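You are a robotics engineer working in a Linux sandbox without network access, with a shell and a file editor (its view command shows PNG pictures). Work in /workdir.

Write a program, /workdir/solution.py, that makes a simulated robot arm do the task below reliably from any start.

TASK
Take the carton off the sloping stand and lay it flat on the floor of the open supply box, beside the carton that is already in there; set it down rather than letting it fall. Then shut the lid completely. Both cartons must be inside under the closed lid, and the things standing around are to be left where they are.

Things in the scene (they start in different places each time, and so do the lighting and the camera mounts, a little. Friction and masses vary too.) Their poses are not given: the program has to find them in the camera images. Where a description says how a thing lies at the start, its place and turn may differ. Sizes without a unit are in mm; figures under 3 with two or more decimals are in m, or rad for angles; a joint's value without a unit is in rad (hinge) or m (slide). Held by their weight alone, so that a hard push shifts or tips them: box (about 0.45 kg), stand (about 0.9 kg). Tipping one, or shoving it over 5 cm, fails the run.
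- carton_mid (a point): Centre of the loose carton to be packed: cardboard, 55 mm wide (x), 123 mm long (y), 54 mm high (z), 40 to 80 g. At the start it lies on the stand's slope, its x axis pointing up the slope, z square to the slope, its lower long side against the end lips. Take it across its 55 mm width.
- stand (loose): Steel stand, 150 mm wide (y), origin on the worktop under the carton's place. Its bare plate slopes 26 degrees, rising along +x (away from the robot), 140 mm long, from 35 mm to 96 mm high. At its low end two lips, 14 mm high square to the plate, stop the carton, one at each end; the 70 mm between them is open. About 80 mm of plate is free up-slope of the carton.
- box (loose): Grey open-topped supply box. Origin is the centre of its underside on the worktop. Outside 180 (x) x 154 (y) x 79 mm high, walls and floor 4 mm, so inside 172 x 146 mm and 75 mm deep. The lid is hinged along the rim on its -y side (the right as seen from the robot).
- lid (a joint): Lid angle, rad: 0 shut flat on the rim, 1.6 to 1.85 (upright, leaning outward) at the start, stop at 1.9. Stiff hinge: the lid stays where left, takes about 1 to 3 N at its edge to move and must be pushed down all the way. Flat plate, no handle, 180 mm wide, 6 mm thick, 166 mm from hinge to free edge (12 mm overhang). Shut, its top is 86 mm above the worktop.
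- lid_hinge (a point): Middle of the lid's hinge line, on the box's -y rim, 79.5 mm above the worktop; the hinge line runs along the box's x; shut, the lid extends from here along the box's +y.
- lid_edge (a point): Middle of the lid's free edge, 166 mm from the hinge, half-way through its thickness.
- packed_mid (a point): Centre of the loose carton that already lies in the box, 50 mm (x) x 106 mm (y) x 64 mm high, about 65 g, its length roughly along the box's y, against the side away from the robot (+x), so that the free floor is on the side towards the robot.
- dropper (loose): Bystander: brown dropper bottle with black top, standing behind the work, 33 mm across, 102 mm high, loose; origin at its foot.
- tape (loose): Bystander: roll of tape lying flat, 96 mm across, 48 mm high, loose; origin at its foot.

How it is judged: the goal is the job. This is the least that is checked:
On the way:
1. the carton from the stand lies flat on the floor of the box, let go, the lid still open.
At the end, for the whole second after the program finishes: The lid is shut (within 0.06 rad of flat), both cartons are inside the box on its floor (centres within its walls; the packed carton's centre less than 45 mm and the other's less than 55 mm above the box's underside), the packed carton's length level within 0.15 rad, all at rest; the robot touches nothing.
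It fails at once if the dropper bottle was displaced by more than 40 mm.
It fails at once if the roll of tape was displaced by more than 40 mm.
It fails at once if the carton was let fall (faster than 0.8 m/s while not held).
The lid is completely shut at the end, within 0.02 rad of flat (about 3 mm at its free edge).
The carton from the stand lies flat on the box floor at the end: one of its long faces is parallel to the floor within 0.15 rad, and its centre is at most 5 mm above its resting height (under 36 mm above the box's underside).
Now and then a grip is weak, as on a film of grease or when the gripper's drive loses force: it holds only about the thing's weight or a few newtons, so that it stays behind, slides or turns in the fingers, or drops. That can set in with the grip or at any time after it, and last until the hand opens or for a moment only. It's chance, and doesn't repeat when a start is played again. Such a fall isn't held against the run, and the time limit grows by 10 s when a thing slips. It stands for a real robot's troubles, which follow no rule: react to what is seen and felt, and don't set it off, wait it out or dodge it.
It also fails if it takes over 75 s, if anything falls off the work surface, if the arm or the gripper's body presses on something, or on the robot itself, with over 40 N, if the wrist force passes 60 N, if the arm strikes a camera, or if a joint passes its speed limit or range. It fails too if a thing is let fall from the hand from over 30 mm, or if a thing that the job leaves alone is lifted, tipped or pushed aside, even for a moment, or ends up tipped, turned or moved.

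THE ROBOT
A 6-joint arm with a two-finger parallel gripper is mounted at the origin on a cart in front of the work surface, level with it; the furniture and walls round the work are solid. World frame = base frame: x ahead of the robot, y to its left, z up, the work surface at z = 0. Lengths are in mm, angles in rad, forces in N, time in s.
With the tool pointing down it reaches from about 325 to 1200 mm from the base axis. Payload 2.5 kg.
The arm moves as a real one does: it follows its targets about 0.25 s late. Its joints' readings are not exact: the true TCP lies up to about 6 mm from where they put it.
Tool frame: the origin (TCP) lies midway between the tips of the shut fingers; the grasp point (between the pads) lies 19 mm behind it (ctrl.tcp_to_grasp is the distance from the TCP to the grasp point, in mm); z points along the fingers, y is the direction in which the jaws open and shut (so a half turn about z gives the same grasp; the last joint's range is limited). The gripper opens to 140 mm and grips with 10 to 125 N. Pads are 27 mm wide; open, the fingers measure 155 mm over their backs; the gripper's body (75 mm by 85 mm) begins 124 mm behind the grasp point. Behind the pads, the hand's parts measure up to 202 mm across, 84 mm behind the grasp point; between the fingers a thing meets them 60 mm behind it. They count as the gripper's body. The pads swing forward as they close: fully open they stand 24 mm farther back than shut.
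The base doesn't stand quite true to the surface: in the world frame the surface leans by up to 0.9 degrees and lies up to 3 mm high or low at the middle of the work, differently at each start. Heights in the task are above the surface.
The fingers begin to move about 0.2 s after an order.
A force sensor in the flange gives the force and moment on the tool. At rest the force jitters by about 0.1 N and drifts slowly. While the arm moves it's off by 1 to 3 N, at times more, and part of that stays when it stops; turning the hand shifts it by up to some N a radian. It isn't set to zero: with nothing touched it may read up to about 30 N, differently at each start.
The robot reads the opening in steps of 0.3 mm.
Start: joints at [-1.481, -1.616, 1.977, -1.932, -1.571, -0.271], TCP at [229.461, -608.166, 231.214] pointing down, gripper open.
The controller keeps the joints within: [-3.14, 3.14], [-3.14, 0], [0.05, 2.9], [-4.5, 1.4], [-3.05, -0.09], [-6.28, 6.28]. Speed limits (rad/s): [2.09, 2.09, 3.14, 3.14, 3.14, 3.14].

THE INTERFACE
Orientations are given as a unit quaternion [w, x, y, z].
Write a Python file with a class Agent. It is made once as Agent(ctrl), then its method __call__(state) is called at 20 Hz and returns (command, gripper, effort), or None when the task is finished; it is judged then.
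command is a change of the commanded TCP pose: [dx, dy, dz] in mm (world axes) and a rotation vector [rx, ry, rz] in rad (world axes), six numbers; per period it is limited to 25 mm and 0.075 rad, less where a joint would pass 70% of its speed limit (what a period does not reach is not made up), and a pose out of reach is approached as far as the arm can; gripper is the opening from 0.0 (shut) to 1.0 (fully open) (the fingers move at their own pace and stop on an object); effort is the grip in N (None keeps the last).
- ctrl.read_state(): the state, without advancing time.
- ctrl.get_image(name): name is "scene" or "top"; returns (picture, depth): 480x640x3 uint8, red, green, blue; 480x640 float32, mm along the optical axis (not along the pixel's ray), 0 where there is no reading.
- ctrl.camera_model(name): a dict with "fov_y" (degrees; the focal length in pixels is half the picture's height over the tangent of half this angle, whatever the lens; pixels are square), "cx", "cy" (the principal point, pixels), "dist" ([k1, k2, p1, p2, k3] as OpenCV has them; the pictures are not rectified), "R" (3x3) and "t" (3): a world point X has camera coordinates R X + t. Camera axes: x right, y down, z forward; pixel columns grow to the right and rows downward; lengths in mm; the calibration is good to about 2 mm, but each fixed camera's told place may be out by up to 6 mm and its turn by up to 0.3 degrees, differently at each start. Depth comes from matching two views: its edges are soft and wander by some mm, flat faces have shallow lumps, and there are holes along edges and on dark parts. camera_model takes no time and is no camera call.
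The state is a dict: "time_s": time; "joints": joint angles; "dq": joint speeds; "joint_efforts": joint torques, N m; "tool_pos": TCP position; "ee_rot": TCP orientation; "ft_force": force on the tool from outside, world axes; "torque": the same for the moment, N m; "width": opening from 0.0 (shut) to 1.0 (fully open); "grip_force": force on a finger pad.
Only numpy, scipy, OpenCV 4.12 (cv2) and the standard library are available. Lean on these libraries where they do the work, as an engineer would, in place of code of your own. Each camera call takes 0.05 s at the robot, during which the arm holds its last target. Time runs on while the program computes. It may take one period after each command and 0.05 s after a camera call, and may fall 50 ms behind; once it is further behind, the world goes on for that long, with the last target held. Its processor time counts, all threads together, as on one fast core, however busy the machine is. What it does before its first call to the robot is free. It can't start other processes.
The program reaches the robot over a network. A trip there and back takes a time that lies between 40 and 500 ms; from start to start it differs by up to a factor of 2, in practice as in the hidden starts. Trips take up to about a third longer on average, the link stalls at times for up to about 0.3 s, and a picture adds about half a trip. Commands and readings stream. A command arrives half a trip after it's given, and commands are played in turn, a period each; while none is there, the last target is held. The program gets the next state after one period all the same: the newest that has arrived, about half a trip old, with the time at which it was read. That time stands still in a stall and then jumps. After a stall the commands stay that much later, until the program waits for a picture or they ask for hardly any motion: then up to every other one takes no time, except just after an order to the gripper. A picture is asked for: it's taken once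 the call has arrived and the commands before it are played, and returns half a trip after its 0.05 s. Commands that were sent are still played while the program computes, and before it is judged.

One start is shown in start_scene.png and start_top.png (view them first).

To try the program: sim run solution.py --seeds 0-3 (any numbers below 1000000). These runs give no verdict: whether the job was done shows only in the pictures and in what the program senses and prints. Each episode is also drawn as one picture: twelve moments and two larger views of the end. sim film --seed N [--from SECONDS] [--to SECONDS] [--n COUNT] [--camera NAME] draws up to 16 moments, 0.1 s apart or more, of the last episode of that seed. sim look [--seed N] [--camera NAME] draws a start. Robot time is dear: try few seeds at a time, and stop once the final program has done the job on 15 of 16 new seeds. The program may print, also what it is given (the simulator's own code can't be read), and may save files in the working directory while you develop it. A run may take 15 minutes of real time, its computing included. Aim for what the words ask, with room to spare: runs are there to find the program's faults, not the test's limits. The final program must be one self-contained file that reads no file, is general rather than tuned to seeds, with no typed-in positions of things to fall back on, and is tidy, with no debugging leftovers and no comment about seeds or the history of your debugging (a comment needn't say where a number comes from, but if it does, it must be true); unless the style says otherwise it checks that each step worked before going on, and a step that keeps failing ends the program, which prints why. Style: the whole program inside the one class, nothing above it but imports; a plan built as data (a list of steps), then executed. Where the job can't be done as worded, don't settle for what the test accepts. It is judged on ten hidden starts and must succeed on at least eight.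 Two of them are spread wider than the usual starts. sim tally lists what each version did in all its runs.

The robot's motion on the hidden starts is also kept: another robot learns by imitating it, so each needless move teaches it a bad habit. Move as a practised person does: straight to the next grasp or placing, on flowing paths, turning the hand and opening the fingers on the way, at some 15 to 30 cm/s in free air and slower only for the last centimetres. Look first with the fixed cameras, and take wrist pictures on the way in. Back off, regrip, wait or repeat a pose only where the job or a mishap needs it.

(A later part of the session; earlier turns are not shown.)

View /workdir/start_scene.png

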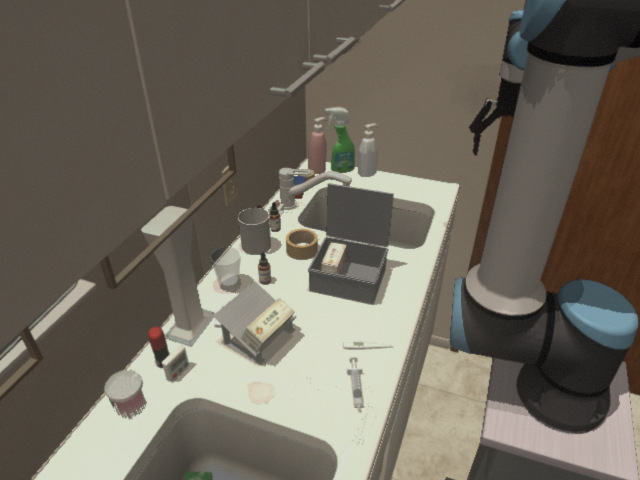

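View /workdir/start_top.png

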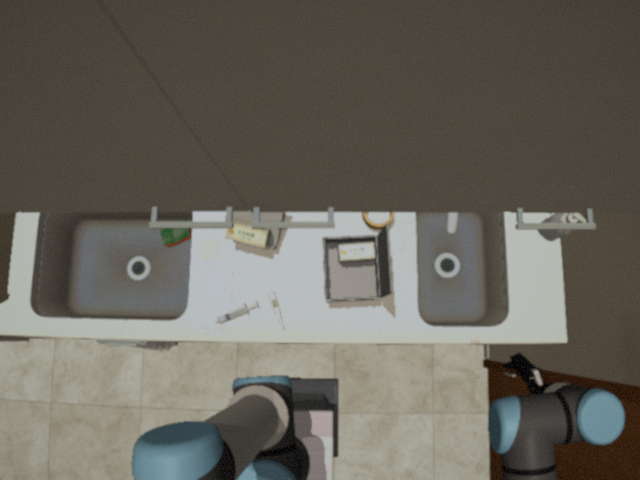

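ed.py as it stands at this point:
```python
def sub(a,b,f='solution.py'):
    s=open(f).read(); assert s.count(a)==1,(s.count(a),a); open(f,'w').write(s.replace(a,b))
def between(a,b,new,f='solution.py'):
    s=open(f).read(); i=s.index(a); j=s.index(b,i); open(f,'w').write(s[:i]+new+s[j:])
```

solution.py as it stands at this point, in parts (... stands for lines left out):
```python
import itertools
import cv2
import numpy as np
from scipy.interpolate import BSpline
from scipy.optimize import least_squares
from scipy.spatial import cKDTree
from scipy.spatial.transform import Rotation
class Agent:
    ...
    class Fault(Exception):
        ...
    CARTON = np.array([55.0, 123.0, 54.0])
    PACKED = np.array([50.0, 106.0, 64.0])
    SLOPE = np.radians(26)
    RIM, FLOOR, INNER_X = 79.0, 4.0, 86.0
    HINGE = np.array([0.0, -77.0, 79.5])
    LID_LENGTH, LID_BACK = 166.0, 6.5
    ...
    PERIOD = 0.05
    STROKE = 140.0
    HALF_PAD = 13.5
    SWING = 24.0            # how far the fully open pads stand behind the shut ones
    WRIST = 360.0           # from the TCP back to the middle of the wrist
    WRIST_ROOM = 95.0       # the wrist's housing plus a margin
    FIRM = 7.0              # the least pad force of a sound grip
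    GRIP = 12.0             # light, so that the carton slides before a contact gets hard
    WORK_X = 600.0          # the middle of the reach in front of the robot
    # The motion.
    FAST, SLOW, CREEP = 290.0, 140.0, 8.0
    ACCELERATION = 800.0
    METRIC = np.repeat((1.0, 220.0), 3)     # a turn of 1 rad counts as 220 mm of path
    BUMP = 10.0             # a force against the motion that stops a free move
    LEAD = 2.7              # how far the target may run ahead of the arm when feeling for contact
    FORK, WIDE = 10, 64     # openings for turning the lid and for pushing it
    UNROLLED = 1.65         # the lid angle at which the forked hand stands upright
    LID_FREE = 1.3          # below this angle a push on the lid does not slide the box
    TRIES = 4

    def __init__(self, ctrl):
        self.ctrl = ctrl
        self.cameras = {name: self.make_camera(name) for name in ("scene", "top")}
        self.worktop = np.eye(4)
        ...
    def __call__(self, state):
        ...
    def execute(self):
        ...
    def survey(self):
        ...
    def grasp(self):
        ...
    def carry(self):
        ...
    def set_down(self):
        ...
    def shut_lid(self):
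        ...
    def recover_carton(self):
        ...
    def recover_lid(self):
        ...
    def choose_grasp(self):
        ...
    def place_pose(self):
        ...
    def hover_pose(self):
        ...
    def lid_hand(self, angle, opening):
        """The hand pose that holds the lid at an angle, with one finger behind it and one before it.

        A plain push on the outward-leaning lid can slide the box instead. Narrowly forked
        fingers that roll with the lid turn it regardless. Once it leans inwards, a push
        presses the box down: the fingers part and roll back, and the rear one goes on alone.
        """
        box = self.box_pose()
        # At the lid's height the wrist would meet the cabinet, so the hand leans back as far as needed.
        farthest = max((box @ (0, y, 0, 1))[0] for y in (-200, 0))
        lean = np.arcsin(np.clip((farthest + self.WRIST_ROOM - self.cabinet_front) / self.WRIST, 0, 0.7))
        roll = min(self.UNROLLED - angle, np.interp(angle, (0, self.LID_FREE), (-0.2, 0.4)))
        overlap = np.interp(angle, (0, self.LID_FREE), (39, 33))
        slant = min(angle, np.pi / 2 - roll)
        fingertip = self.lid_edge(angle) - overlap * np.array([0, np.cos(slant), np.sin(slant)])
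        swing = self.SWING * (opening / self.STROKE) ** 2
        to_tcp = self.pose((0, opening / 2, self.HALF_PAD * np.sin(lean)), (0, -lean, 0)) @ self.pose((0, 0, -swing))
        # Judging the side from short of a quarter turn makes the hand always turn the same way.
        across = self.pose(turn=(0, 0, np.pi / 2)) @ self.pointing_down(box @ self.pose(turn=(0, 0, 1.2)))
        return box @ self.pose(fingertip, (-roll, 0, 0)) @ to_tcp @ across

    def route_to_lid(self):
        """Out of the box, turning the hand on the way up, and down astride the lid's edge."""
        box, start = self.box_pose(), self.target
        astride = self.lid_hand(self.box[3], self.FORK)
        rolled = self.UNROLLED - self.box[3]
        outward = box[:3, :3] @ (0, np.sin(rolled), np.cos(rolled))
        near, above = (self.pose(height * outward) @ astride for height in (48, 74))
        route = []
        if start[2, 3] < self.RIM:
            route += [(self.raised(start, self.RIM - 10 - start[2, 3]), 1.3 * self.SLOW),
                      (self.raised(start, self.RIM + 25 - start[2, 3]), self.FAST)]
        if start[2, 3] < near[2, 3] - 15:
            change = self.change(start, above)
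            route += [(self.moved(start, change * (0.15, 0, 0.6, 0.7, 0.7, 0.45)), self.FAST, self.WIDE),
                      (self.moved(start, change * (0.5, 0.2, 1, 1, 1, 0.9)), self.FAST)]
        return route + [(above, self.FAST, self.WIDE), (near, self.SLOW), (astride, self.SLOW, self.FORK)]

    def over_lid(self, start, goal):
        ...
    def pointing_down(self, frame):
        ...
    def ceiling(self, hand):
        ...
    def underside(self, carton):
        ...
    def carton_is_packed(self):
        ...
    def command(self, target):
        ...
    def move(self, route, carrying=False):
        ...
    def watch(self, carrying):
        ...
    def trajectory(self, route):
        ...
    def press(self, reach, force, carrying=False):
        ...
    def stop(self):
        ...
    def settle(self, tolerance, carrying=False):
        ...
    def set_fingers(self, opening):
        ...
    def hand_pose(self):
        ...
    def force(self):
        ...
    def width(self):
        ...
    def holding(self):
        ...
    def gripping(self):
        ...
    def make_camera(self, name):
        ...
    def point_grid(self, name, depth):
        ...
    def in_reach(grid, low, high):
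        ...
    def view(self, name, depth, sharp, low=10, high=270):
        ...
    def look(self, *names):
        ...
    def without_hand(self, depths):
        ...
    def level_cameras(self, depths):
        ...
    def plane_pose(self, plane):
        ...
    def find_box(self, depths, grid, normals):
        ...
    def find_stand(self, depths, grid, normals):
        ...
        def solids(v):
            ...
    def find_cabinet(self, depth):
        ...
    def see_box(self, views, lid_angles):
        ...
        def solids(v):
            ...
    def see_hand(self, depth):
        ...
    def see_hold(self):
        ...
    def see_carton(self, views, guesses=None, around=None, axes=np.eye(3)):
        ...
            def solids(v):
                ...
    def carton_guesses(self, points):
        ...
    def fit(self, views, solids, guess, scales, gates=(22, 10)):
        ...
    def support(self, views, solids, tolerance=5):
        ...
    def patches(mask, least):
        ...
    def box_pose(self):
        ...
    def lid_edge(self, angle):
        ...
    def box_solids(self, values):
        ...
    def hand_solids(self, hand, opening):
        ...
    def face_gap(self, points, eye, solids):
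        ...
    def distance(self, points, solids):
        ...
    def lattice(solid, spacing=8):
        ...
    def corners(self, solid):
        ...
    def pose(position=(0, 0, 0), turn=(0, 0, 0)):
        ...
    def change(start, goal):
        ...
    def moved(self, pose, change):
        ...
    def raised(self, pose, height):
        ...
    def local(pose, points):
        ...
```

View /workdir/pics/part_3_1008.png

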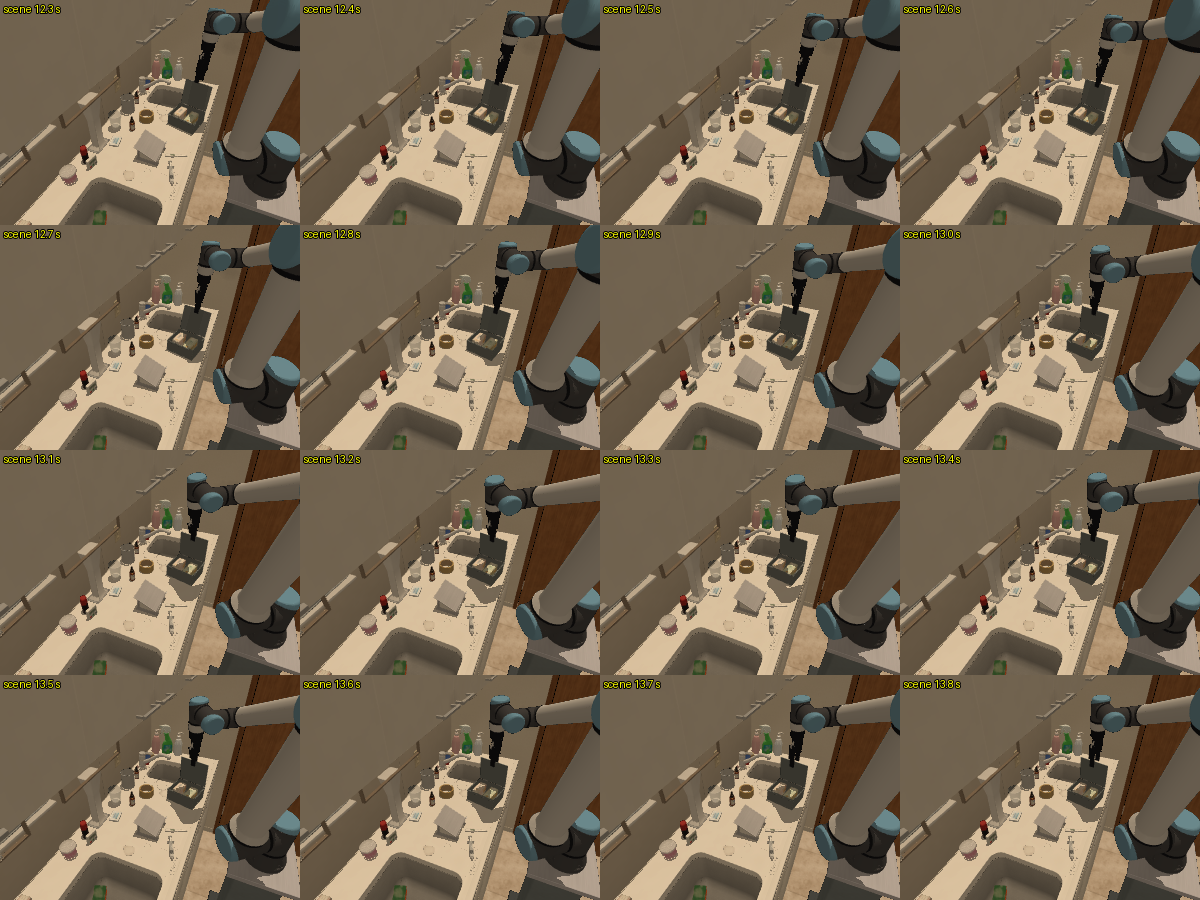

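```bash
cd /workdir && cat fork2d.py fs.py; python3 - <<'E'
import pickle,numpy as np
for s in (1007,3,10,4):
    r=pickle.load(open(f'/workdir/data/r{s}.pkl','rb'));L=[x for x in r['log'] if x[0]=='shut lid'];f0=L[0][1]['ft_force']
    print(s,'box',r['marks'][0][2]['box'].round(2))
    for ph,st,T,o in L:
        if st['width']*140<30: print('  %.2f w%.1f g%.1f'%(st['time_s'],st['width']*140,st['grip_force']),(st['ft_force']-f0).round(1))
E
```

```text
import numpy as np,solution
from scipy.signal import lfilter
np.set_printoptions(linewidth=220,precision=0,suppress=True)
DT=1e-4
def path(angle):
    cls=solution.Agent;a=cls.__new__(cls);a.box=np.array([0,0,0,angle,52,0.]);a.cabinet_front=1e4;a.target=np.array([[0,-1,0,-30],[-1,0,0,0],[0,0,-1,21],[0,0,0,1.]])
    class Done(Exception): pass
    def move(route,**k): a.route=route; raise Done
    a.move=move
    try: next(a.shut_lid())
    except Done: pass
    P=[];o=66
    for ch,pr in a.trajectory(a.route):
        for p in a.route[:int(pr+.5)]: o=p[2] if len(p)>2 else o
        T=a.moved(a.target,ch);P.append((T[1,3],T[2,3],np.arctan2(-T[1,2],-T[2,2]),o))
    P=np.array([(0,21,0,66)]+P+[P[-1]]*12);t=np.arange(len(P))*.05;tt=np.arange(0,t[-1],DT);X=np.c_[[np.interp(tt,t,P[:,i]) for i in range(3)]].T
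    k=DT/.14;X=lfilter([k],[1,k-1],X-X[0],axis=0)+X[0];w=66;W=[]
    for x in tt: w+=np.clip(P[max(0,int((x-.07)/.05)),3]-w,-250*DT,250*DT);W.append(w)
    X=np.c_[X,W];print('duration %.2f'%(t[-1]-.6));return X[X[:,1].argmax():]
def sim(X,th0,mu,muf,dy,dz,W=5.6):
    sh=np.broadcast(mu,dy,dz,muf).shape;th=th0+np.zeros(sh);w,x,v,peak,mx=(np.zeros(sh) for _ in range(5));M=W/9810;m=.14e-3;I=m*166**2/3;ft=np.zeros((4,)+sh)
    for i in range(len(X)-1):
        Y,Z,ph,op=X[i];vy,vz,vp,vo=(X[i+1]-X[i])/DT;ay,az=np.sin(ph),np.cos(ph);sw=24*(op/140)**2;c,s=np.cos(th),np.sin(th);hy=-77+x;FY=FZ=TQ=0
        for j,(sg,off) in enumerate(((1,6.5),(-1,.5))):
            cy=Y+dy-sg*op/2*az+sw*ay;cz=Z+dz+sg*op/2*ay+sw*az
            o2=np.where((th+ph<np.pi/2)|(sg>0),6.5,.5);ey=hy+166*c-o2*s;ez=79.5+166*s+o2*c
            p1=-sg*((ey-cy)*az-(ez-cz)*ay);d1=(ey-cy)*ay+(ez-cz)*az;p1=np.where((d1>0)&(p1<5),p1,-1)
            r=(cy-hy)*c+(cz-79.5)*s;p2=sg*(off-(-(cy-hy)*s+(cz-79.5)*c));p2=np.where((r<166)&(p2<5),p2,-1)
            for k,(p,ny,nz,py,pz) in enumerate(((p1,sg*az,-sg*ay,ey,ez),(p2,sg*s,-sg*c,cy,cz))):
                p=np.maximum(p,0);ry=vy+vp*(pz-Z-dz)-sg*vo/2*az-(v-w*(pz-79.5));rz=vz-vp*(py-Y-dy)+sg*vo/2*ay-w*(py-hy)
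                N=np.where(p>0,np.clip(20*p+.03*(ry*ny+rz*nz),0,13),0);vt=-ry*nz+rz*ny;f=ft[2*j+k]=np.clip(ft[2*j+k]+20*vt*DT,-muf*N,muf*N);T=np.clip(f+.02*vt,-muf*N,muf*N)
                Fy=N*ny-T*nz;Fz=N*nz+T*ny;FY=FY+Fy;FZ=FZ+Fz;TQ=TQ+(py-hy)*Fz-(pz-79.5)*Fy
        peak=peak+(np.hypot(FY,FZ)-peak)*DT/.04;mx=np.maximum(mx,peak);tq=TQ-114*c-38*w;k=-m*83*s;a0=0
        for _ in range(3):
            q=tq-k*a0;al=(q+np.clip(-(w*I/DT+q),-203,203))/I;f=FY-k*al+m*83*c*w*w;cap=mu*np.maximum(W-FZ,0);a0=(f+np.clip(-(v*M/DT+f),-cap,cap))/M
        w+=al*DT;v+=a0*DT;th=np.clip(th+w*DT,0,1.9);x+=v*DT
    return x,th,mx
mu=np.array([.12,.15,.18,.2,.22,.25,.3,.6]);E=np.array([(0,3,1.1),(6,7,1.1),(-6,-3,1.1),(6,-3,1.5),(-6,7,1.5),(0,3,.7)])
import sys,types
import fork2d;from fork2d import *
src=open('solution.py').read()
V={'base':[],
 'w9':[('FORK, WIDE = 11.0','FORK, WIDE = 9.0')],
 'out':[('(0, 1.85), (39, 33)','(0, 1.3, 1.85), (39, 30, 36)')],
 'out w9':[('FORK, WIDE = 11.0','FORK, WIDE = 9.0'),('(0, 1.85), (39, 33)','(0, 1.3, 1.85), (39, 30, 36)')],
 'out2 w10':[('FORK, WIDE = 11.0','FORK, WIDE = 10.0'),('(0, 1.85), (39, 33)','(0, 1.3, 1.85), (39, 30, 42)')],
 'flat 1.4':[('FORK, WIDE = 11.0','FORK, WIDE = 10.0'),('(0, 1.85), (39, 33)','(0, 1.4, 1.85), (42, 33, 38)'),('LID_FREE = 1.3','LID_FREE = 1.4')]}
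def run(n):
    s=src
    for a,b in V[n]: assert a in s; s=s.replace(a,b)
    m=types.ModuleType('m');exec(s,m.__dict__);fork2d.solution=m
    X=path(1.85);x,th,f=sim(X,1.85,mu,E[:,2:],E[:,:1],E[:,1:2]);return n+'\n'+str(np.hstack([x,f[:,[2,3,5,6,7]]]))
from multiprocessing import Pool
with Pool(4) as p: print('\n'.join(p.map(run,V)))
1007 box [ 6.3309e+02 -1.8232e+02 -1.6000e-01  1.8100e+00  5.3880e+01  1.3030e+01]
  11.78 w23.0 g0.0 [ 2.1 -3.5 -1.4]
  11.82 w11.5 g0.9 [ 2.1 -5.6  0.4]
  11.88 w10.1 g0.9 [ 2.1 -6.1  1.3]
  11.93 w10.1 g0.9 [ 2.3 -4.9  1.5]
  11.97 w10.1 g0.9 [ 1.7 -5.   1.5]
  12.02 w10.1 g0.9 [ 2.4 -4.   1.3]
  12.07 w10.1 g0.9 [ 1.4 -4.4  3.1]
  12.12 w10.1 g0.9 [ 1.  -4.   2.7]
  12.18 w10.1 g0.8 [ 1.9 -4.2  3. ]
  12.22 w10.1 g0.8 [ 2.1 -3.9  2.2]
  12.27 w10.1 g0.8 [ 2.  -3.8  2.6]
  12.32 w10.1 g0.8 [ 0.  -3.2  1.2]
  12.38 w10.1 g0.7 [-0.2 -2.8  1.6]
  12.43 w10.1 g0.7 [ 0.6 -3.7  2. ]
  12.47 w10.1 g0.7 [ 2.  -3.4  2.5]
  12.52 w10.1 g0.7 [ 2.8 -3.8  2.4]
  12.57 w10.1 g0.8 [ 0.8 -2.6  2.1]
  12.62 w14.1 g0.8 [ 2.4 -2.1  1.3]
  12.68 w26.2 g0.8 [ 2.7 -2.3  2. ]
3 box [ 5.2613e+02 -1.4949e+02 -1.6000e-01  1.8400e+00  5.0240e+01 -7.9000e-01]
  12.19 w25.1 g0.0 [-2.  -1.3 -0.1]
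  12.24 w12.7 g0.7 [-2.4 -4.2  1.3]
  12.29 w10.1 g0.9 [-2.5 -2.8  1.6]
  12.35 w10.1 g0.9 [-2.3 -2.6  1.3]
  12.39 w10.1 g0.9 [-2.1 -1.9  1.8]
  12.45 w10.1 g0.9 [-1.4 -2.6  1.1]
  12.49 w10.1 g0.9 [-1.4 -2.   1.7]
  12.55 w10.1 g0.9 [-2.2 -2.2  2. ]
  12.59 w10.1 g0.9 [-2.4 -1.4  0.9]
  12.64 w10.1 g0.8 [-1.2 -2.5  2.2]
  12.69 w10.1 g0.8 [-2.1 -0.5  2.5]
  12.75 w10.1 g0.8 [-1.1 -1.4  1.6]
  12.80 w10.1 g0.8 [-1.6 -1.2  1.9]
  12.85 w10.1 g0.8 [-2.  -1.3  1. ]
  12.89 w10.1 g0.8 [-1.2 -1.   0.7]
  12.95 w10.1 g0.7 [-0.9 -0.2  1.5]
  13.00 w10.1 g0.8 [-2.5 -0.5  1.6]
  13.04 w10.1 g0.8 [-2.2 -0.9  2. ]
  13.09 w12.4 g0.9 [-2.   1.7  1.3]
  13.15 w26.2 g0.9 [-0.5  0.8 -0. ]
10 box [ 4.8270e+02 -2.3859e+02  1.7000e-01  1.8300e+00  5.4950e+01  1.0840e+01]
  12.44 w27.1 g0.7 [ 1.6 -5.2  1.4]
  12.50 w12.7 g0.6 [ 1.2 -4.7  2. ]
  12.54 w10.1 g0.9 [ 0.9 -4.   1.1]
  12.59 w10.1 g0.9 [ 1.6 -3.6  1.6]
  12.64 w10.1 g0.9 [ 2.2 -3.7  0.9]
  12.69 w10.1 g0.9 [ 2.2 -3.3  0.4]
  12.74 w10.1 g0.8 [ 1.4 -2.3  2.4]
  12.80 w10.1 g0.8 [ 2.4 -2.2  1.8]
  12.84 w10.1 g0.8 [ 1.5 -3.2  1.5]
  12.89 w10.1 g0.8 [ 2.6 -2.3  2.2]
  12.94 w10.1 g0.8 [ 2.2 -3.   1.8]
  13.00 w10.1 g0.7 [ 1.8 -2.4  1.5]
  13.04 w10.1 g0.9 [ 0.3 -2.6  1.3]
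  13.09 w10.9 g0.6 [ 1.1 -0.5  0.9]
  13.15 w24.2 g0.9 [ 1.2 -0.9  0.6]
4 box [ 6.186e+02 -2.363e+02 -1.700e-01  1.700e+00  5.303e+01 -1.020e+01]
  13.60 w23.0 g0.6 [ 0.9 -5.4  2.1]
  13.65 w11.5 g0.8 [ 1.3 -4.   1.5]
  13.70 w10.1 g0.8 [ 1.4 -2.9  1.8]
  13.75 w10.1 g0.8 [ 1.5 -3.9  1.8]
  13.80 w10.1 g0.8 [ 2.2 -3.3  1.8]
  13.85 w10.1 g0.8 [ 1.8 -3.1  2.4]
  13.90 w10.1 g0.7 [ 1.8 -2.3  2.2]
  13.95 w10.1 g0.7 [ 1.1 -3.   2. ]
  13.99 w10.1 g0.7 [ 1.6 -2.6  2.9]
  14.05 w10.1 g0.9 [ 1.  -2.3  2.7]
  14.10 w10.1 g0.8 [ 1.4 -1.6  1.7]
  14.15 w14.1 g0.8 [ 2.8 -0.8  1.3]
  14.20 w26.2 g0.8 [ 2.1 -2.1  1.8]
```

```bash
cd /workdir && nproc && sed -i 's/,0,13),0)/,0,1e3),0)/; s/def sim(X,th0,mu,muf,dy,dz,W=5.6)/def sim(X,th0,mu,muf,dy,dz,W=5.6,TAU=203)/; s/-203,203/-TAU,TAU/' fork2d.py && python3 - <<'E'
from ed import *
sub("roll = min(self.UNROLLED - angle, np.interp(angle, (0, self.LID_FREE), (-0.2, 0.4)))","roll = self.lid_roll(angle)")
sub("rolled = self.UNROLLED - self.box[3]","rolled = self.lid_roll(self.box[3])")
sub("    UNROLLED = 1.65         # the lid angle at which the forked hand stands upright\n","")
sub("    def route_to_lid(self):",'''    def lid_roll(self, angle):
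        """The hand's roll about the hinge: a little less than the lid's, or the lid could wedge in the fork."""
        return np.interp(angle, (0, self.LID_FREE, 1.9), (-0.2, 0.35, -0.25))

    def route_to_lid(self):''')
E
cat > fs.py <<'E'
import sys,types
import fork2d;from fork2d import *
src=open('solution.py').read()
mu=np.array([.15,.18,.2,.22,.25,.3,.6]);E=np.array([(0,3,1.1,203),(10,7,1.1,203),(-10,-5,1.1,203),(10,-5,1.5,203),(-10,7,1.5,203),(0,3,.7,203),(0,0,1.1,380),(-8,-3,1.1,380)])
def v(w,a,b): return [('FORK, WIDE = 10','FORK, WIDE = %s'%w),('(-0.2, 0.35, -0.25)','(-0.2, %s, %s)'%(a,b))]
V={str(k):v(*k) for k in eval(sys.argv[1])}
def run(n):
    s=src
    for a,b in V[n]: assert a in s; s=s.replace(a,b)
    m=types.ModuleType('m');exec(s,m.__dict__);fork2d.solution=m
    X=path(1.84);x,th,f=sim(X,1.84,mu,E[:,2:3],E[:,:1],E[:,1:2],TAU=E[:,3:]);return n+'\n'+str(np.hstack([x,0*x[:,:1]-1,f]))
from multiprocessing import Pool
with Pool(4) as p: print('\n'.join(p.map(run,V)))
E
time python3 fs.py "[(10,.35,-.25),(11,.25,-.29),(11,.2,-.27),(10,.22,-.3)]"
```

```text
4
duration 4.50
duration 4.55
duration 4.60
duration 4.70
(10, 0.35, -0.25)
[[ 19.  21.  19.  17.  11.   0.   0.  -1. 117.  73.  61.  51.  19.   3.   3.]
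 [ 39.  31.  30.  28.  10.   2.   0.  -1. 133.  55.  49.  39.   2.   2.   2.]
 [127. 129.  -1.  11.   1.   0.  -0.  -1. 117. 183. 156. 109.  37.  34.  34.]
 [ 30.  22.  20.  19.  10.   6.   0.  -1. 161.  50.  36.  28.   3.   3.   3.]
 [154. 159.  24.  17.  11.   0.   0.  -1.  84. 147. 184. 118.  68.   4.   4.]
 [ 21.  20.  18.  17.  11.   0.   0.  -1.  61.  45.  38.  32.  13.   2.   2.]
 [143.  47.  22.  20.  18.  16.   0.  -1. 164. 115.  88.  74.  64.  49.   5.]
 [129. 123.   1.  16.  12.   7.   0.  -1. 128. 183. 139. 116.  87.  53.  17.]]
(11, 0.25, -0.29)
[[156.  37.  33.  29.  14.   0.   0.  -1. 120.  86.  58.  44.   3.   3.   3.]
 [172.  45.  43.  13.  13.   6.   0.  -1. 113.  53.  39.  47.   3.   3.   3.]
 [126.  21.   2.   3.  14.   0.   0.  -1. 158.  82.  43.  36.  31.   3.   3.]
 [ 32.  27.  29.  31.  11.   9.   1.  -1.  59.  35.  34.  33.   3.   4.   4.]
 [154. 153. 152.  32.  18.   0.   0.  -1.  71.  94. 107. 123.  39.   3.   3.]
 [138.  44.  19.  -3.  16.   0.   0.  -1. 139.  45.  42.  48.   2.   2.   2.]
 [139. 131. 131. 130.  31.  28.   0.  -1. 156. 117.  79.  69.  56.  47.   5.]
 [130. 124. 124. 123.  22.  16.   0.  -1. 145. 166. 106. 119.  56.  44.   5.]]
(11, 0.2, -0.27)
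[[163.  41.  35.  33.  13.   0.   0.  -1. 105.  75.  45.  36.   3.   3.   3.]
 [173.  50.  46.  43.  13.   5.   0.  -1. 109.  43.  38.  37.   3.   3.   3.]
 [126.  21.  10.   3.   6.   0.   0.  -1. 168.  50.  38.  41.  36.   3.   3.]
 [ 41.  35.  34.  33.  11.   8.   0.  -1.  57.  33.  34.  36.   4.   4.   4.]
 [153. 152. 152. 145.  12.   0.   0.  -1.  66.  88. 111. 191.  44.   3.   3.]
 [141. 130.  39.  22.  16.   0.   0.  -1. 134.  37.  40.  42.   2.   2.   2.]
 [164. 133. 132. 132.  43.  32.   0.  -1. 132. 119.  70.  55.  52.  40.   5.]
 [150. 129. 124. 124.  35.  21.   0.  -1. 130. 164. 109.  67.  52.  39.   5.]]
(10, 0.22, -0.3)
[[159.  32.  25.  15.  14.   0.   0.  -1. 140.  63.  44.  43.   3.   3.   3.]
 [174.  41.  33.  35.  18.   5.   0.  -1. 123.  43.  40.  40.   3.   3.   3.]
 [126.  16.   4.  14.  11.   0.   0.  -1. 164.  66.  35.  31.   8.   3.   3.]
 [ 17.  34.  34.  33.  16.   8.   2.  -1.  50.  31.  31.  11.   4.   4.   4.]
 [153. 154. 153.  29.   8.   0.   0.  -1.  74.  95. 120.  98.  45.   3.   3.]
 [131.  43. -25.   1.  16.   0.   0.  -1.  75.  45.  44.  39.   2.   2.   2.]
 [138. 132. 131. 131.  33.  19.   0.  -1. 159.  93.  64.  53.  46.  46.   5.]
 [130. 124. 124. 123.  22.   6.   0.  -1. 147. 156.  99.  66.  48.  43.   5.]]

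real	0m11.280s
user	0m41.562s
sys	0m0.156s
```

```bash
cd /workdir && sed -i 's/^        w+=al\*DT;/        if LOG and i%400==0: print("%.2f y%.0f z%.0f roll%.2f op%.0f | x%.1f th%.2f lag%.2f Fy%.1f Fz%.1f"%(i*DT,Y,Z,-ph,op,x[0],th[0],th[0]-np.pi\/2+ph,FY[0],FZ[0]))\n        w+=al*DT;/; s/TAU=203)/TAU=203,LOG=0)/' fork2d.py && cat > f1.py <<'E'
import sys,types
import fork2d;from fork2d import *
s=open('solution.py').read().replace('FORK, WIDE = 10','FORK, WIDE = 11').replace('(-0.2, 0.35, -0.25)','(-0.2, .25,-.29)')
m=types.ModuleType('m');exec(s,m.__dict__);fork2d.solution=m
X=path(1.84);sim(X[:18000],1.84,np.array([.2]),1.1,0,3,LOG=1)
E
python3 f1.py
```

```text
duration 4.60
0.00 y-92 z275 roll0.24 op64 | x0.0 th1.84 lag0.03 Fy0.0 Fz0.0
0.04 y-100 z275 roll0.24 op64 | x0.0 th1.84 lag0.03 Fy0.0 Fz0.0
0.08 y-106 z274 roll0.24 op64 | x0.0 th1.84 lag0.03 Fy0.0 Fz0.0
0.12 y-112 z273 roll0.24 op64 | x0.0 th1.84 lag0.03 Fy0.0 Fz0.0
0.16 y-116 z271 roll0.24 op64 | x0.0 th1.84 lag0.03 Fy0.0 Fz0.0
0.20 y-119 z269 roll0.24 op64 | x0.0 th1.84 lag0.03 Fy0.0 Fz0.0
0.24 y-121 z266 roll0.24 op64 | x0.0 th1.84 lag0.03 Fy0.0 Fz0.0
0.28 y-122 z262 roll0.24 op64 | x0.0 th1.84 lag0.03 Fy0.0 Fz0.0
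0.32 y-122 z258 roll0.24 op64 | x0.0 th1.84 lag0.03 Fy0.0 Fz0.0
0.36 y-122 z253 roll0.24 op64 | x0.0 th1.84 lag0.03 Fy0.0 Fz0.0
0.40 y-122 z249 roll0.24 op64 | x0.0 th1.84 lag0.03 Fy0.0 Fz0.0
0.44 y-121 z244 roll0.24 op64 | x0.0 th1.84 lag0.03 Fy0.0 Fz0.0
0.48 y-120 z239 roll0.24 op64 | x0.0 th1.84 lag0.03 Fy0.0 Fz0.0
0.52 y-119 z233 roll0.23 op61 | x0.0 th1.84 lag0.03 Fy0.0 Fz0.0
0.56 y-118 z228 roll0.23 op51 | x0.0 th1.84 lag0.04 Fy0.0 Fz0.0
0.60 y-116 z224 roll0.23 op41 | x0.0 th1.84 lag0.04 Fy0.0 Fz0.0
0.64 y-115 z220 roll0.22 op31 | x0.0 th1.84 lag0.05 Fy0.0 Fz0.0
0.68 y-113 z217 roll0.21 op21 | x0.0 th1.84 lag0.06 Fy5.4 Fz-3.7
0.72 y-110 z215 roll0.20 op11 | x1.2 th1.80 lag0.03 Fy0.0 Fz0.0
0.76 y-108 z214 roll0.18 op11 | x3.3 th1.80 lag0.04 Fy1.9 Fz-1.4
0.80 y-104 z213 roll0.16 op11 | x6.5 th1.80 lag0.06 Fy1.6 Fz-1.3
0.84 y-101 z213 roll0.14 op11 | x10.6 th1.80 lag0.08 Fy1.5 Fz-1.2
0.88 y-97 z213 roll0.12 op11 | x15.0 th1.80 lag0.11 Fy1.4 Fz-1.1
0.92 y-93 z212 roll0.09 op11 | x19.8 th1.80 lag0.14 Fy1.1 Fz0.7
0.96 y-89 z212 roll0.06 op11 | x24.7 th1.80 lag0.16 Fy0.9 Fz1.2
1.00 y-84 z212 roll0.03 op11 | x29.9 th1.80 lag0.19 Fy0.9 Fz1.1
1.04 y-80 z212 roll0.00 op11 | x34.5 th1.79 lag0.22 Fy1.9 Fz-6.7
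1.08 y-75 z212 roll-0.03 op11 | x37.6 th1.78 lag0.24 Fy5.8 Fz-26.3
1.12 y-71 z212 roll-0.06 op11 | x38.8 th1.76 lag0.25 Fy8.4 Fz-42.5
1.16 y-66 z211 roll-0.09 op11 | x38.8 th1.73 lag0.24 Fy7.6 Fz-49.0
1.20 y-62 z211 roll-0.11 op11 | x38.8 th1.70 lag0.24 Fy6.5 Fz-54.6
1.24 y-58 z210 roll-0.14 op11 | x38.8 th1.67 lag0.24 Fy4.9 Fz-58.3
1.28 y-55 z210 roll-0.16 op11 | x38.8 th1.64 lag0.23 Fy3.0 Fz-58.7
1.32 y-50 z209 roll-0.18 op11 | x38.8 th1.61 lag0.21 Fy0.8 Fz-53.7
1.36 y-45 z207 roll-0.19 op11 | x38.8 th1.57 lag0.19 Fy-0.8 Fz-40.8
1.40 y-39 z205 roll-0.20 op11 | x38.8 th1.53 lag0.16 Fy-0.4 Fz-18.2
1.44 y-33 z203 roll-0.20 op11 | x38.8 th1.49 lag0.12 Fy1.3 Fz-2.2
1.48 y-26 z201 roll-0.20 op11 | x38.8 th1.44 lag0.07 Fy1.2 Fz-2.0
1.52 y-19 z199 roll-0.20 op14 | x38.8 th1.41 lag0.03 Fy1.3 Fz-2.2
1.56 y-11 z196 roll-0.19 op24 | x38.8 th1.39 lag0.01 Fy1.0 Fz-1.6
1.60 y-4 z193 roll-0.18 op34 | x38.8 th1.38 lag-0.02 Fy1.3 Fz-2.2
1.64 y3 z190 roll-0.17 op44 | x38.8 th1.35 lag-0.05 Fy1.3 Fz-2.2
1.68 y10 z187 roll-0.15 op54 | x38.8 th1.33 lag-0.08 Fy1.2 Fz-2.3
1.72 y17 z183 roll-0.14 op64 | x38.8 th1.31 lag-0.12 Fy4.8 Fz-5.4
1.76 y23 z179 roll-0.12 op64 | x38.9 th1.25 lag-0.20 Fy1.3 Fz-2.9
```

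```bash
cd /workdir && which gcc cc g++ clang; python3 -c "import numba" ; sed -n '/def shut_lid/,/shut = self/p;/def lid_hand/,/def over_lid/p' solution.py
```

```text
    def shut_lid(self):
        """Straddle the lid's edge, swing it past upright, push it down and press it home."""
        angle = self.box[3]
        if angle > self.LID_FREE:
            turning = np.linspace(angle - 0.1, self.LID_FREE, 5)
            route = self.route_to_lid()
            route += [(self.lid_hand(tilt, self.FORK), 0.8 * self.FAST) for tilt in turning]
            angle = self.LID_FREE - 0.2
        else:
            route = [(self.lid_hand(angle, self.WIDE) @ self.pose((0, 0, -55)), self.SLOW, self.WIDE)]
        route += [(self.lid_hand(tilt, self.WIDE), np.interp(tilt, (0.1, 0.5), (140, 240)), self.WIDE)
                  for tilt in np.linspace(max(angle, 0.1), 0.1, 8)]
        shut = self.lid_hand(0.0, self.WIDE)
    def lid_hand(self, angle, opening):
        """The hand pose that holds the lid at an angle, with one finger behind it and one before it.

        A plain push on the outward-leaning lid can slide the box instead. Narrowly forked
        fingers that roll with the lid turn it regardless. Once it leans inwards, a push
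        presses the box down: the fingers part and roll back, and the rear one goes on alone.
        """
        box = self.box_pose()
        # At the lid's height the wrist would meet the cabinet, so the hand leans back as far as needed.
        farthest = max((box @ (0, y, 0, 1))[0] for y in (-200, 0))
        lean = np.arcsin(np.clip((farthest + self.WRIST_ROOM - self.cabinet_front) / self.WRIST, 0, 0.7))
        roll = self.lid_roll(angle)
        overlap = np.interp(angle, (0, self.LID_FREE), (39, 33))
        slant = min(angle, np.pi / 2 - roll)
        fingertip = self.lid_edge(angle) - overlap * np.array([0, np.cos(slant), np.sin(slant)])
        swing = self.SWING * (opening / self.STROKE) ** 2
        to_tcp = self.pose((0, opening / 2, self.HALF_PAD * np.sin(lean)), (0, -lean, 0)) @ self.pose((0, 0, -swing))
        # Judging the side from short of a quarter turn makes the hand always turn the same way.
        across = self.pose(turn=(0, 0, np.pi / 2)) @ self.pointing_down(box @ self.pose(turn=(0, 0, 1.2)))
        return box @ self.pose(fingertip, (-roll, 0, 0)) @ to_tcp @ across

    def lid_roll(self, angle):
        """The hand's roll about the hinge: a little less than the lid's, or the lid could wedge in the fork."""
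        return np.interp(angle, (0, self.LID_FREE, 1.9), (-0.2, 0.35, -0.25))

    def route_to_lid(self):
        """Out of the box, turning the hand on the way up, and down astride the lid's edge."""
        box, start = self.box_pose(), self.target
        astride = self.lid_hand(self.box[3], self.FORK)
        rolled = self.lid_roll(self.box[3])
        outward = box[:3, :3] @ (0, np.sin(rolled), np.cos(rolled))
        near, above = (self.pose(height * outward) @ astride for height in (48, 74))
        route = []
        if start[2, 3] < self.RIM:
            route += [(self.raised(start, self.RIM - 10 - start[2, 3]), 1.3 * self.SLOW),
                      (self.raised(start, self.RIM + 25 - start[2, 3]), self.FAST)]
        if start[2, 3] < near[2, 3] - 15:
            change = self.change(start, above)
            route += [(self.moved(start, change * (0.15, 0, 0.6, 0.7, 0.7, 0.45)), self.FAST, self.WIDE),
                      (self.moved(start, change * (0.5, 0.2, 1, 1, 1, 0.9)), self.FAST)]
        return route + [(above, self.FAST, self.WIDE), (near, self.SLOW), (astride, self.SLOW, self.FORK)]

    def over_lid(self, start, goal):
which: no gcc in (/usr/local/sbin:/usr/local/bin:/usr/sbin:/usr/bin:/sbin:/bin)
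which: no cc in (/usr/local/sbin:/usr/local/bin:/usr/sbin:/usr/bin:/sbin:/bin)
which: no g++ in (/usr/local/sbin:/usr/local/bin:/usr/sbin:/usr/bin:/sbin:/bin)
which: no clang in (/usr/local/sbin:/usr/local/bin:/usr/sbin:/usr/bin:/sbin:/bin)
Traceback (most recent call last):
  File "<string>", line 1, in <module>
    import numba
ModuleNotFoundError: No module named 'numba'
```

```bash
cd /workdir && cat > cem.py <<'E'
import sys,types,itertools,pickle,io,contextlib
import fork2d;from fork2d import *
np.set_printoptions(linewidth=220,precision=2,suppress=True)
src=open('v4.py').read()
mu=np.array([.18,.21,.24,.28,.6]);E=np.array([(0,3,1.1,203,1.84),(9,6,1.1,203,1.84),(-9,-5,1.1,203,1.84),(9,-5,1.4,203,1.72),(-9,6,1.4,203,1.8),(0,0,.8,203,1.84),(0,0,1.1,300,1.84),(-13,0,1.1,260,1.84),(13,0,1.1,260,1.84)])
C=np.array([(m,*e) for e in E for m in mu])
def make(p):
    w,o0,o1,o2,r1,r2,fr,sp=p;s=src
    for a,b in [('FORK, WIDE = 10','FORK, WIDE = %s'%w),('(-0.2, 0.35, -0.25)','(-0.2, %s, %s)'%(np.pi/2-fr+r1,np.pi/2-1.9+r2)),('LID_FREE = 1.3','LID_FREE = %s'%fr),
        ('(0, self.LID_FREE), (39, 33)','(0, self.LID_FREE,1.9), (%s,%s,%s)'%(o0,o1,o2)),('self.FORK), 0.8 * self.FAST','self.FORK), %s'%sp)]:
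        assert a in s,a; s=s.replace(a,b)
    m=types.ModuleType('m');exec(s,m.__dict__);fork2d.solution=m
    with contextlib.redirect_stdout(io.StringIO()): return [path(a) for a in (1.84,1.8,1.72)]
def evalp(P):
    Xs=[make(p) for p in P];n=24000
    X=np.array([[np.vstack([x[3000:],np.repeat(x[-1:],n,0)])[:n] for x in xs] for xs in Xs]).transpose(2,3,0,1)
    idx=np.array([(1.84,1.8,1.72).index(a) for a in C[:,5]])
    class W:
        def __len__(s): return n
        def __getitem__(s,i): return X[i][:,:,idx]
    x,th,f=sim(W(),C[:,5],C[:,0]+np.zeros((len(P),1)),C[:,3],C[:,1],C[:,2],TAU=C[:,4]);return np.stack([x,th,f],1)
def cost(R):
    x,th,f=R[:,0],R[:,1],R[:,2];wt=np.tile([.5,1,1.5,2,4],len(E))
    return ((np.clip((abs(x)-18)/27,0,1.2)**2+np.clip((f-6)/40,0,1.3)**1.5+(th>.9))*wt).sum(1)/wt.sum()
if __name__=='__main__':
    from multiprocessing import Pool
    m=np.array([11,40,38,44,.0,.04,1.3,230]);s=np.array([2,4,7,7,.06,.06,.08,40]);lo=[7,33,22,25,-.2,-.2,1.1,120];hi=[17,46,55,58,.2,.2,1.45,290]
    with Pool(4) as pool:
        for g in range(10):
            P=np.clip(m+s*np.random.randn(96,8),lo,hi);P[0]=m
            if g==0: P[1]=(10,39,33,33,.08,.08,1.3,232)
            R=np.vstack(pool.map(evalp,np.split(P,4)));c=cost(R);o=np.argsort(c)[:14]
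            if g==0: print('old',c[1])
            print(g,'mean %.3f best %.3f'%(c[0],c[o[0]]),P[o[0]],flush=True);m=P[o].mean(0);s=.3*s+.8*P[o].std(0)
    print(m,s);b=R[o[0]].reshape(3,len(E),-1);print(np.hstack([b[0],b[2]]).round())
E
cp solution.py v4.py; time OMP_NUM_THREADS=1 python3 cem.py
```

```text
old 0.4849759674084874
0 mean 0.170 best 0.043 [ 14.01  42.84  34.7   58.     0.16  -0.1    1.4  216.78]
1 mean 0.156 best 0.080 [ 11.95  34.71  43.01  56.82   0.09  -0.01   1.39 158.66]
2 mean 0.136 best 0.068 [ 11.55  37.52  34.4   54.23   0.07   0.     1.34 264.33]
3 mean 0.122 best 0.088 [ 12.94  36.32  34.62  51.41   0.03   0.08   1.23 193.18]
4 mean 0.097 best 0.077 [ 12.35  40.34  34.74  51.36   0.1    0.07   1.38 248.07]
5 mean 0.088 best 0.074 [ 12.01  39.9   38.96  51.85  -0.02   0.06   1.16 170.6 ]
6 mean 0.095 best 0.081 [ 11.56  39.8   37.77  52.28   0.02   0.05   1.28 179.1 ]
7 mean 0.086 best 0.072 [ 11.6   38.41  38.89  53.15   0.01   0.05   1.24 246.73]
8 mean 0.071 best 0.064 [ 12.53  39.32  43.17  56.66  -0.03   0.05   1.1  134.38]
9 mean 0.070 best 0.067 [ 11.73  40.89  40.5   53.47  -0.04   0.05   1.1  150.43]
[ 11.85  38.08  40.2   53.38  -0.02   0.05   1.14 168.19] [ 0.52  2.6   3.06  1.32  0.02  0.01  0.04 55.11]
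[[22. 21. 21. 15.  0.  9.  9.  8.  3.  2.]
 [32. 32. 34. 24.  0. 10. 10. 11.  3.  3.]
 [11.  9.  7.  7.  1. 13. 10.  8.  3.  3.]
 [30. 26. 26. 23.  4.  3.  3.  3.  4.  6.]
 [15. 15. 14.  7.  0. 17. 16.  9.  3.  3.]
 [22. 20. 19.  6.  0.  7.  6.  6.  2.  2.]
 [24. 22. 21. 19.  6. 14. 11. 11. 11.  4.]
 [11.  8.  7.  6.  0. 42. 27. 19. 14.  3.]
 [36. 34. 33. 35. 17. 10.  9.  7.  8.  4.]]

real	4m46.700s
user	18m43.733s
sys	0m7.380s
```

```bash
cd /workdir && python3 - <<'E'
s=open('fork2d.py').read()
s=s.replace("FY=FZ=TQ=0\n","FY=FZ=TQ=TP=0\n").replace("TQ=TQ+(py-hy)*Fz-(pz-79.5)*Fy","TQ=TQ+(py-hy)*Fz-(pz-79.5)*Fy;TP=TP+Fz*(77+x-py)+Fy*pz")
s=s.replace("        peak=peak+","        tw+=(TP-4.2*77-1.4*(154-83*c))/14*DT;tp=np.maximum(tp+tw*DT,0);tw=np.where(tp>0,tw,0);tm=np.maximum(tm,tp)\n        peak=peak+")
s=s.replace("w,x,v,peak,mx=(np.zeros(sh) for _ in range(5))","w,x,v,peak,mx,tw,tp,tm=(np.zeros(sh) for _ in range(8))").replace("return x,th,mx","return x,th,mx,tm")
open('fork2d.py','w').write(s)
s=open('cem.py').read().replace("x,th,f=sim","x,th,f,tm=sim").replace("[x,th,f],1","[x,th,f,tm],1");open('cem.py','w').write(s)
E
cat > pick.py <<'E'
from cem import *
from multiprocessing import Pool
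P=np.array(eval(sys.argv[1]),float)
with Pool(4) as pool: R=np.vstack(pool.map(evalp,np.array_split(P,4)))
np.set_printoptions(precision=2,suppress=True)
for p,r,c in zip(P,R,cost(R)):
    b=r.reshape(4,len(E),-1);print(p,'%.3f'%c)
    for i in range(len(E)): print('   ',' '.join('%3.0f'%v for v in b[0,i]),'|',' '.join('%3.0f'%v for v in b[2,i]),'|',' '.join('%4.2f'%min(v,9) for v in b[3,i]))
E
OMP_NUM_THREADS=1 python3 pick.py "[(12,39,40,53,-.02,.05,1.15,170),(12,40,46,50,-.04,.05,1.15,200),(12,40,48,48,-.06,.06,1.2,200),(13,40,52,52,-.06,.06,1.15,200),(12,39,44,50,-.04,.05,1.2,200),(14,43,35,58,.16,-.1,1.4,217),(13,39,44,44,-.08,.06,1.15,200),(13,39,46,52,-.05,.04,1.15,200)]"
```

```text
[ 12.    39.    40.    53.    -0.02   0.05   1.15 170.  ] 0.078
     22  21  21  15   0 |  11  11   9   3   2 | 0.02 0.03 0.06 0.01 0.06
     33  33  34  24   0 |  12  11  13   3   3 | 0.06 0.07 0.05 0.02 1.79
     12   9   8   7   0 |  19  13  10   3   3 | 0.00 0.00 0.00 0.00 0.00
     31  27  27  23   2 |   9   3   3   4   4 | 0.00 0.01 0.01 0.01 2.66
     15  15  13   7   0 |  20  18   3   3   3 | 0.01 0.01 0.00 0.01 0.07
     22  20  19   7   0 |   8   8   6   2   2 | 0.01 0.01 0.03 0.00 0.00
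     23  22  21  19   5 |  15  13  12  12   4 | 0.04 0.04 0.04 0.06 6.70
     12   9   7   6   0 |  47  34  22  16   3 | 0.00 0.00 0.00 0.00 0.31
     36  34  33  34  15 |  11  10   8   7   4 | 0.03 0.06 0.09 0.27 7.38
[ 12.    40.    46.    50.    -0.04   0.05   1.15 200.  ] 0.129
     25  25  22   3   0 |  31  30  10   3   2 | 0.00 0.00 0.00 0.00 0.27
     35  35  18  11   0 |  27  26   3   3   3 | 0.00 0.00 0.00 0.00 0.87
     14  12  10   2   0 |  31  15   9   3   3 | 0.00 0.00 0.00 0.00 0.00
     33  20  19  17   3 |  31   3   4   4   6 | 0.00 0.00 0.00 0.00 1.22
     18  17  12   0   0 |  40  33   3   3   3 | 0.00 0.00 0.00 0.00 0.00
     24  21  21   4   0 |  34  11   7   2   2 | 0.00 0.00 0.00 0.00 0.03
     17  24  23  23   3 |  35  35  18  16   4 | 0.00 0.00 0.00 0.00 0.89
      7   6  11   9   0 |  67  38  35  18   4 | 0.00 0.00 0.00 0.00 0.00
     37  36  36  20  16 |  34  16  14   4   4 | 0.00 0.00 0.00 0.00 2.17
[ 12.    40.    48.    48.    -0.06   0.06   1.2  200.  ] 0.244
     13  23  25   3   0 |  37  36  36   3   3 | 0.00 0.00 0.00 0.00 0.00
     33  36  19   9   0 |  39  38   3   3   3 | 0.00 0.00 0.00 0.00 0.44
      3  13  11   3   0 |  33  31  11   3   3 | 0.00 0.00 0.00 0.00 0.00
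     31  22  20  16   5 |  31   7   8  10  11 | 0.00 0.00 0.00 0.00 0.49
     16   9  12   0   0 |  47  43   3   3   3 | 0.00 0.00 0.00 0.00 0.00
      0  23  24   4   1 |  36  34  35   2   3 | 0.00 0.00 0.00 0.00 0.01
     35  14  24  24   2 |  39  36  35  35   4 | 0.00 0.00 0.00 0.00 0.12
     20  10   2  11   0 | 105  56  36  35   4 | 0.00 0.00 0.00 0.00 0.00
     33  36  37  24  13 |  38  35  35   4   4 | 0.00 0.00 0.00 0.00 2.41
[ 13.    40.    52.    52.    -0.06   0.06   1.15 200.  ] 0.246
     12  16  21   6   1 |  38  37  36   3   3 | 0.00 0.00 0.00 0.00 0.01
     36  36  20  12   2 |  45  42   3   3   3 | 0.00 0.00 0.00 0.00 0.62
      1  -4   8   6   1 |  36  36  32   6   6 | 0.00 0.00 0.00 0.00 0.00
     19  26  24  20   7 |  38  13  14  15  15 | 0.00 0.00 0.00 0.00 0.66
     17  15  12   1   0 |  43  37   4   3   3 | 0.00 0.00 0.00 0.00 0.00
     -3  18  21   6   2 |  38  35  35   4   5 | 0.00 0.00 0.00 0.00 0.00
     26   9  16  19   4 |  33  42  35  35   5 | 0.00 0.00 0.00 0.00 0.21
     14  -1   1   6   0 |  64  40  36  35   4 | 0.00 0.00 0.00 0.00 0.00
     27  24  29  28  15 |  38  36  35   4   6 | 0.00 0.00 0.00 0.00 2.62
[ 12.    39.    44.    50.    -0.04   0.05   1.2  200.  ] 0.143
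     26  26  25   7   0 |  36  35  15   3   2 | 0.00 0.00 0.00 0.00 0.54
     36  36  16  17   0 |  32  32   3   3   3 | 0.00 0.00 0.00 0.01 1.03
     14  13  10   3   1 |  31  14  10   3   3 | 0.00 0.00 0.00 0.00 0.00
     32  22  20  17   4 |  31   3   4   4   7 | 0.00 0.00 0.00 0.01 1.25
     18  18  11   0   0 |  38  37   3   3   3 | 0.00 0.00 0.00 0.00 0.00
     24  22  22   6   1 |  34  10   7   2   3 | 0.00 0.00 0.00 0.00 0.06
     26  25  24  24   5 |  37  35  16  15   4 | 0.00 0.00 0.00 0.01 1.24
      9   5  12  10   0 |  63  39  35  18   4 | 0.00 0.00 0.00 0.00 0.00
     34  38  38  24  16 |  35  15  14   4   4 | 0.00 0.01 0.00 0.03 2.42
[ 14.    43.    35.    58.     0.16  -0.1    1.4  217.  ] 0.043
     18  18  18  17   0 |   9   9   8   9   3 | 3.24 3.95 4.83 1.50 0.22
     30  30  30  30   0 |   7   8   8   7   3 | 3.42 3.98 4.01 0.48 0.97
      6   6   5   5   0 |   9   8   8   9   3 | 5.39 6.93 8.38 1.74 0.04
     24  23  21  20   0 |  13  12  11   3   3 | 6.51 2.03 1.58 0.05 0.33
     12  12  12  10   0 |   7   8   9   4   3 | 2.46 3.91 4.20 0.11 0.17
     16  16  16  16   0 |   6   6   6   6   3 | 1.38 1.95 3.40 0.74 0.01
     22  18  18  18   0 |  35  11  11  11   5 | 9.00 9.00 9.00 9.00 4.24
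      5   4   4   4   0 |  11  11  11  10   4 | 3.42 3.61 4.69 8.01 1.22
     31  31  31  31   9 |  10   9  10  10   4 | 8.83 9.00 9.00 9.00 3.59
[ 13.    39.    44.    44.    -0.08   0.06   1.15 200.  ] 0.300
     32  31  25   2   0 |  40  36  39   3   3 | 0.00 0.00 0.00 0.00 0.00
     42  41  19   9   0 |  38  36   3   3   3 | 0.00 0.00 0.00 0.00 0.36
     13   7   6   3   1 |  34  38  39   3   3 | 0.00 0.00 0.00 0.00 0.00
     30  21  18  14   4 |   4   5   6   7   7 | 0.00 0.00 0.00 0.00 0.60
     27  25  11   0   0 |  81  49   3   3   3 | 0.00 0.00 0.00 0.00 0.00
     18  13  -9   3   0 |  40  42  47   2   2 | 0.00 0.00 0.00 0.00 0.00
     33  29  28  28   2 |  43  35  36  37   4 | 0.00 0.00 0.00 0.00 0.04
     24  19  16  15   0 | 105  48  35  37   4 | 0.00 0.00 0.00 0.00 0.00
     41  39  39  22  11 |  35  37  38   4   4 | 0.00 0.00 0.00 0.00 3.08
[ 13.    39.    46.    52.    -0.05   0.04   1.15 200.  ] 0.241
     17  18  21   6   0 |  45  45  42   3   3 | 0.00 0.00 0.00 0.00 1.03
     25  25  15  15   0 |  41  43   3   3   3 | 0.00 0.00 0.00 0.00 1.07
     -9   9  13   2   0 |  43  32  32   3   3 | 0.00 0.00 0.00 0.00 0.00
     29  23  21  18   3 |   4   3   4   4   5 | 0.00 0.00 0.00 0.00 1.52
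     19  19  12   0   0 |  40  37   3   3   3 | 0.00 0.00 0.00 0.00 0.00
     14  16  17   6   0 |  36  35  35   2   2 | 0.00 0.00 0.00 0.00 0.20
     18  12  14  16   4 |  40  41  40  40   4 | 0.00 0.00 0.00 0.01 1.75
     11  -3   2   4   0 |  45  43  39  38   4 | 0.00 0.00 0.00 0.00 0.00
     23  26  28  22  17 |  40  39  39   4   4 | 0.00 0.00 0.00 0.00 2.55
```

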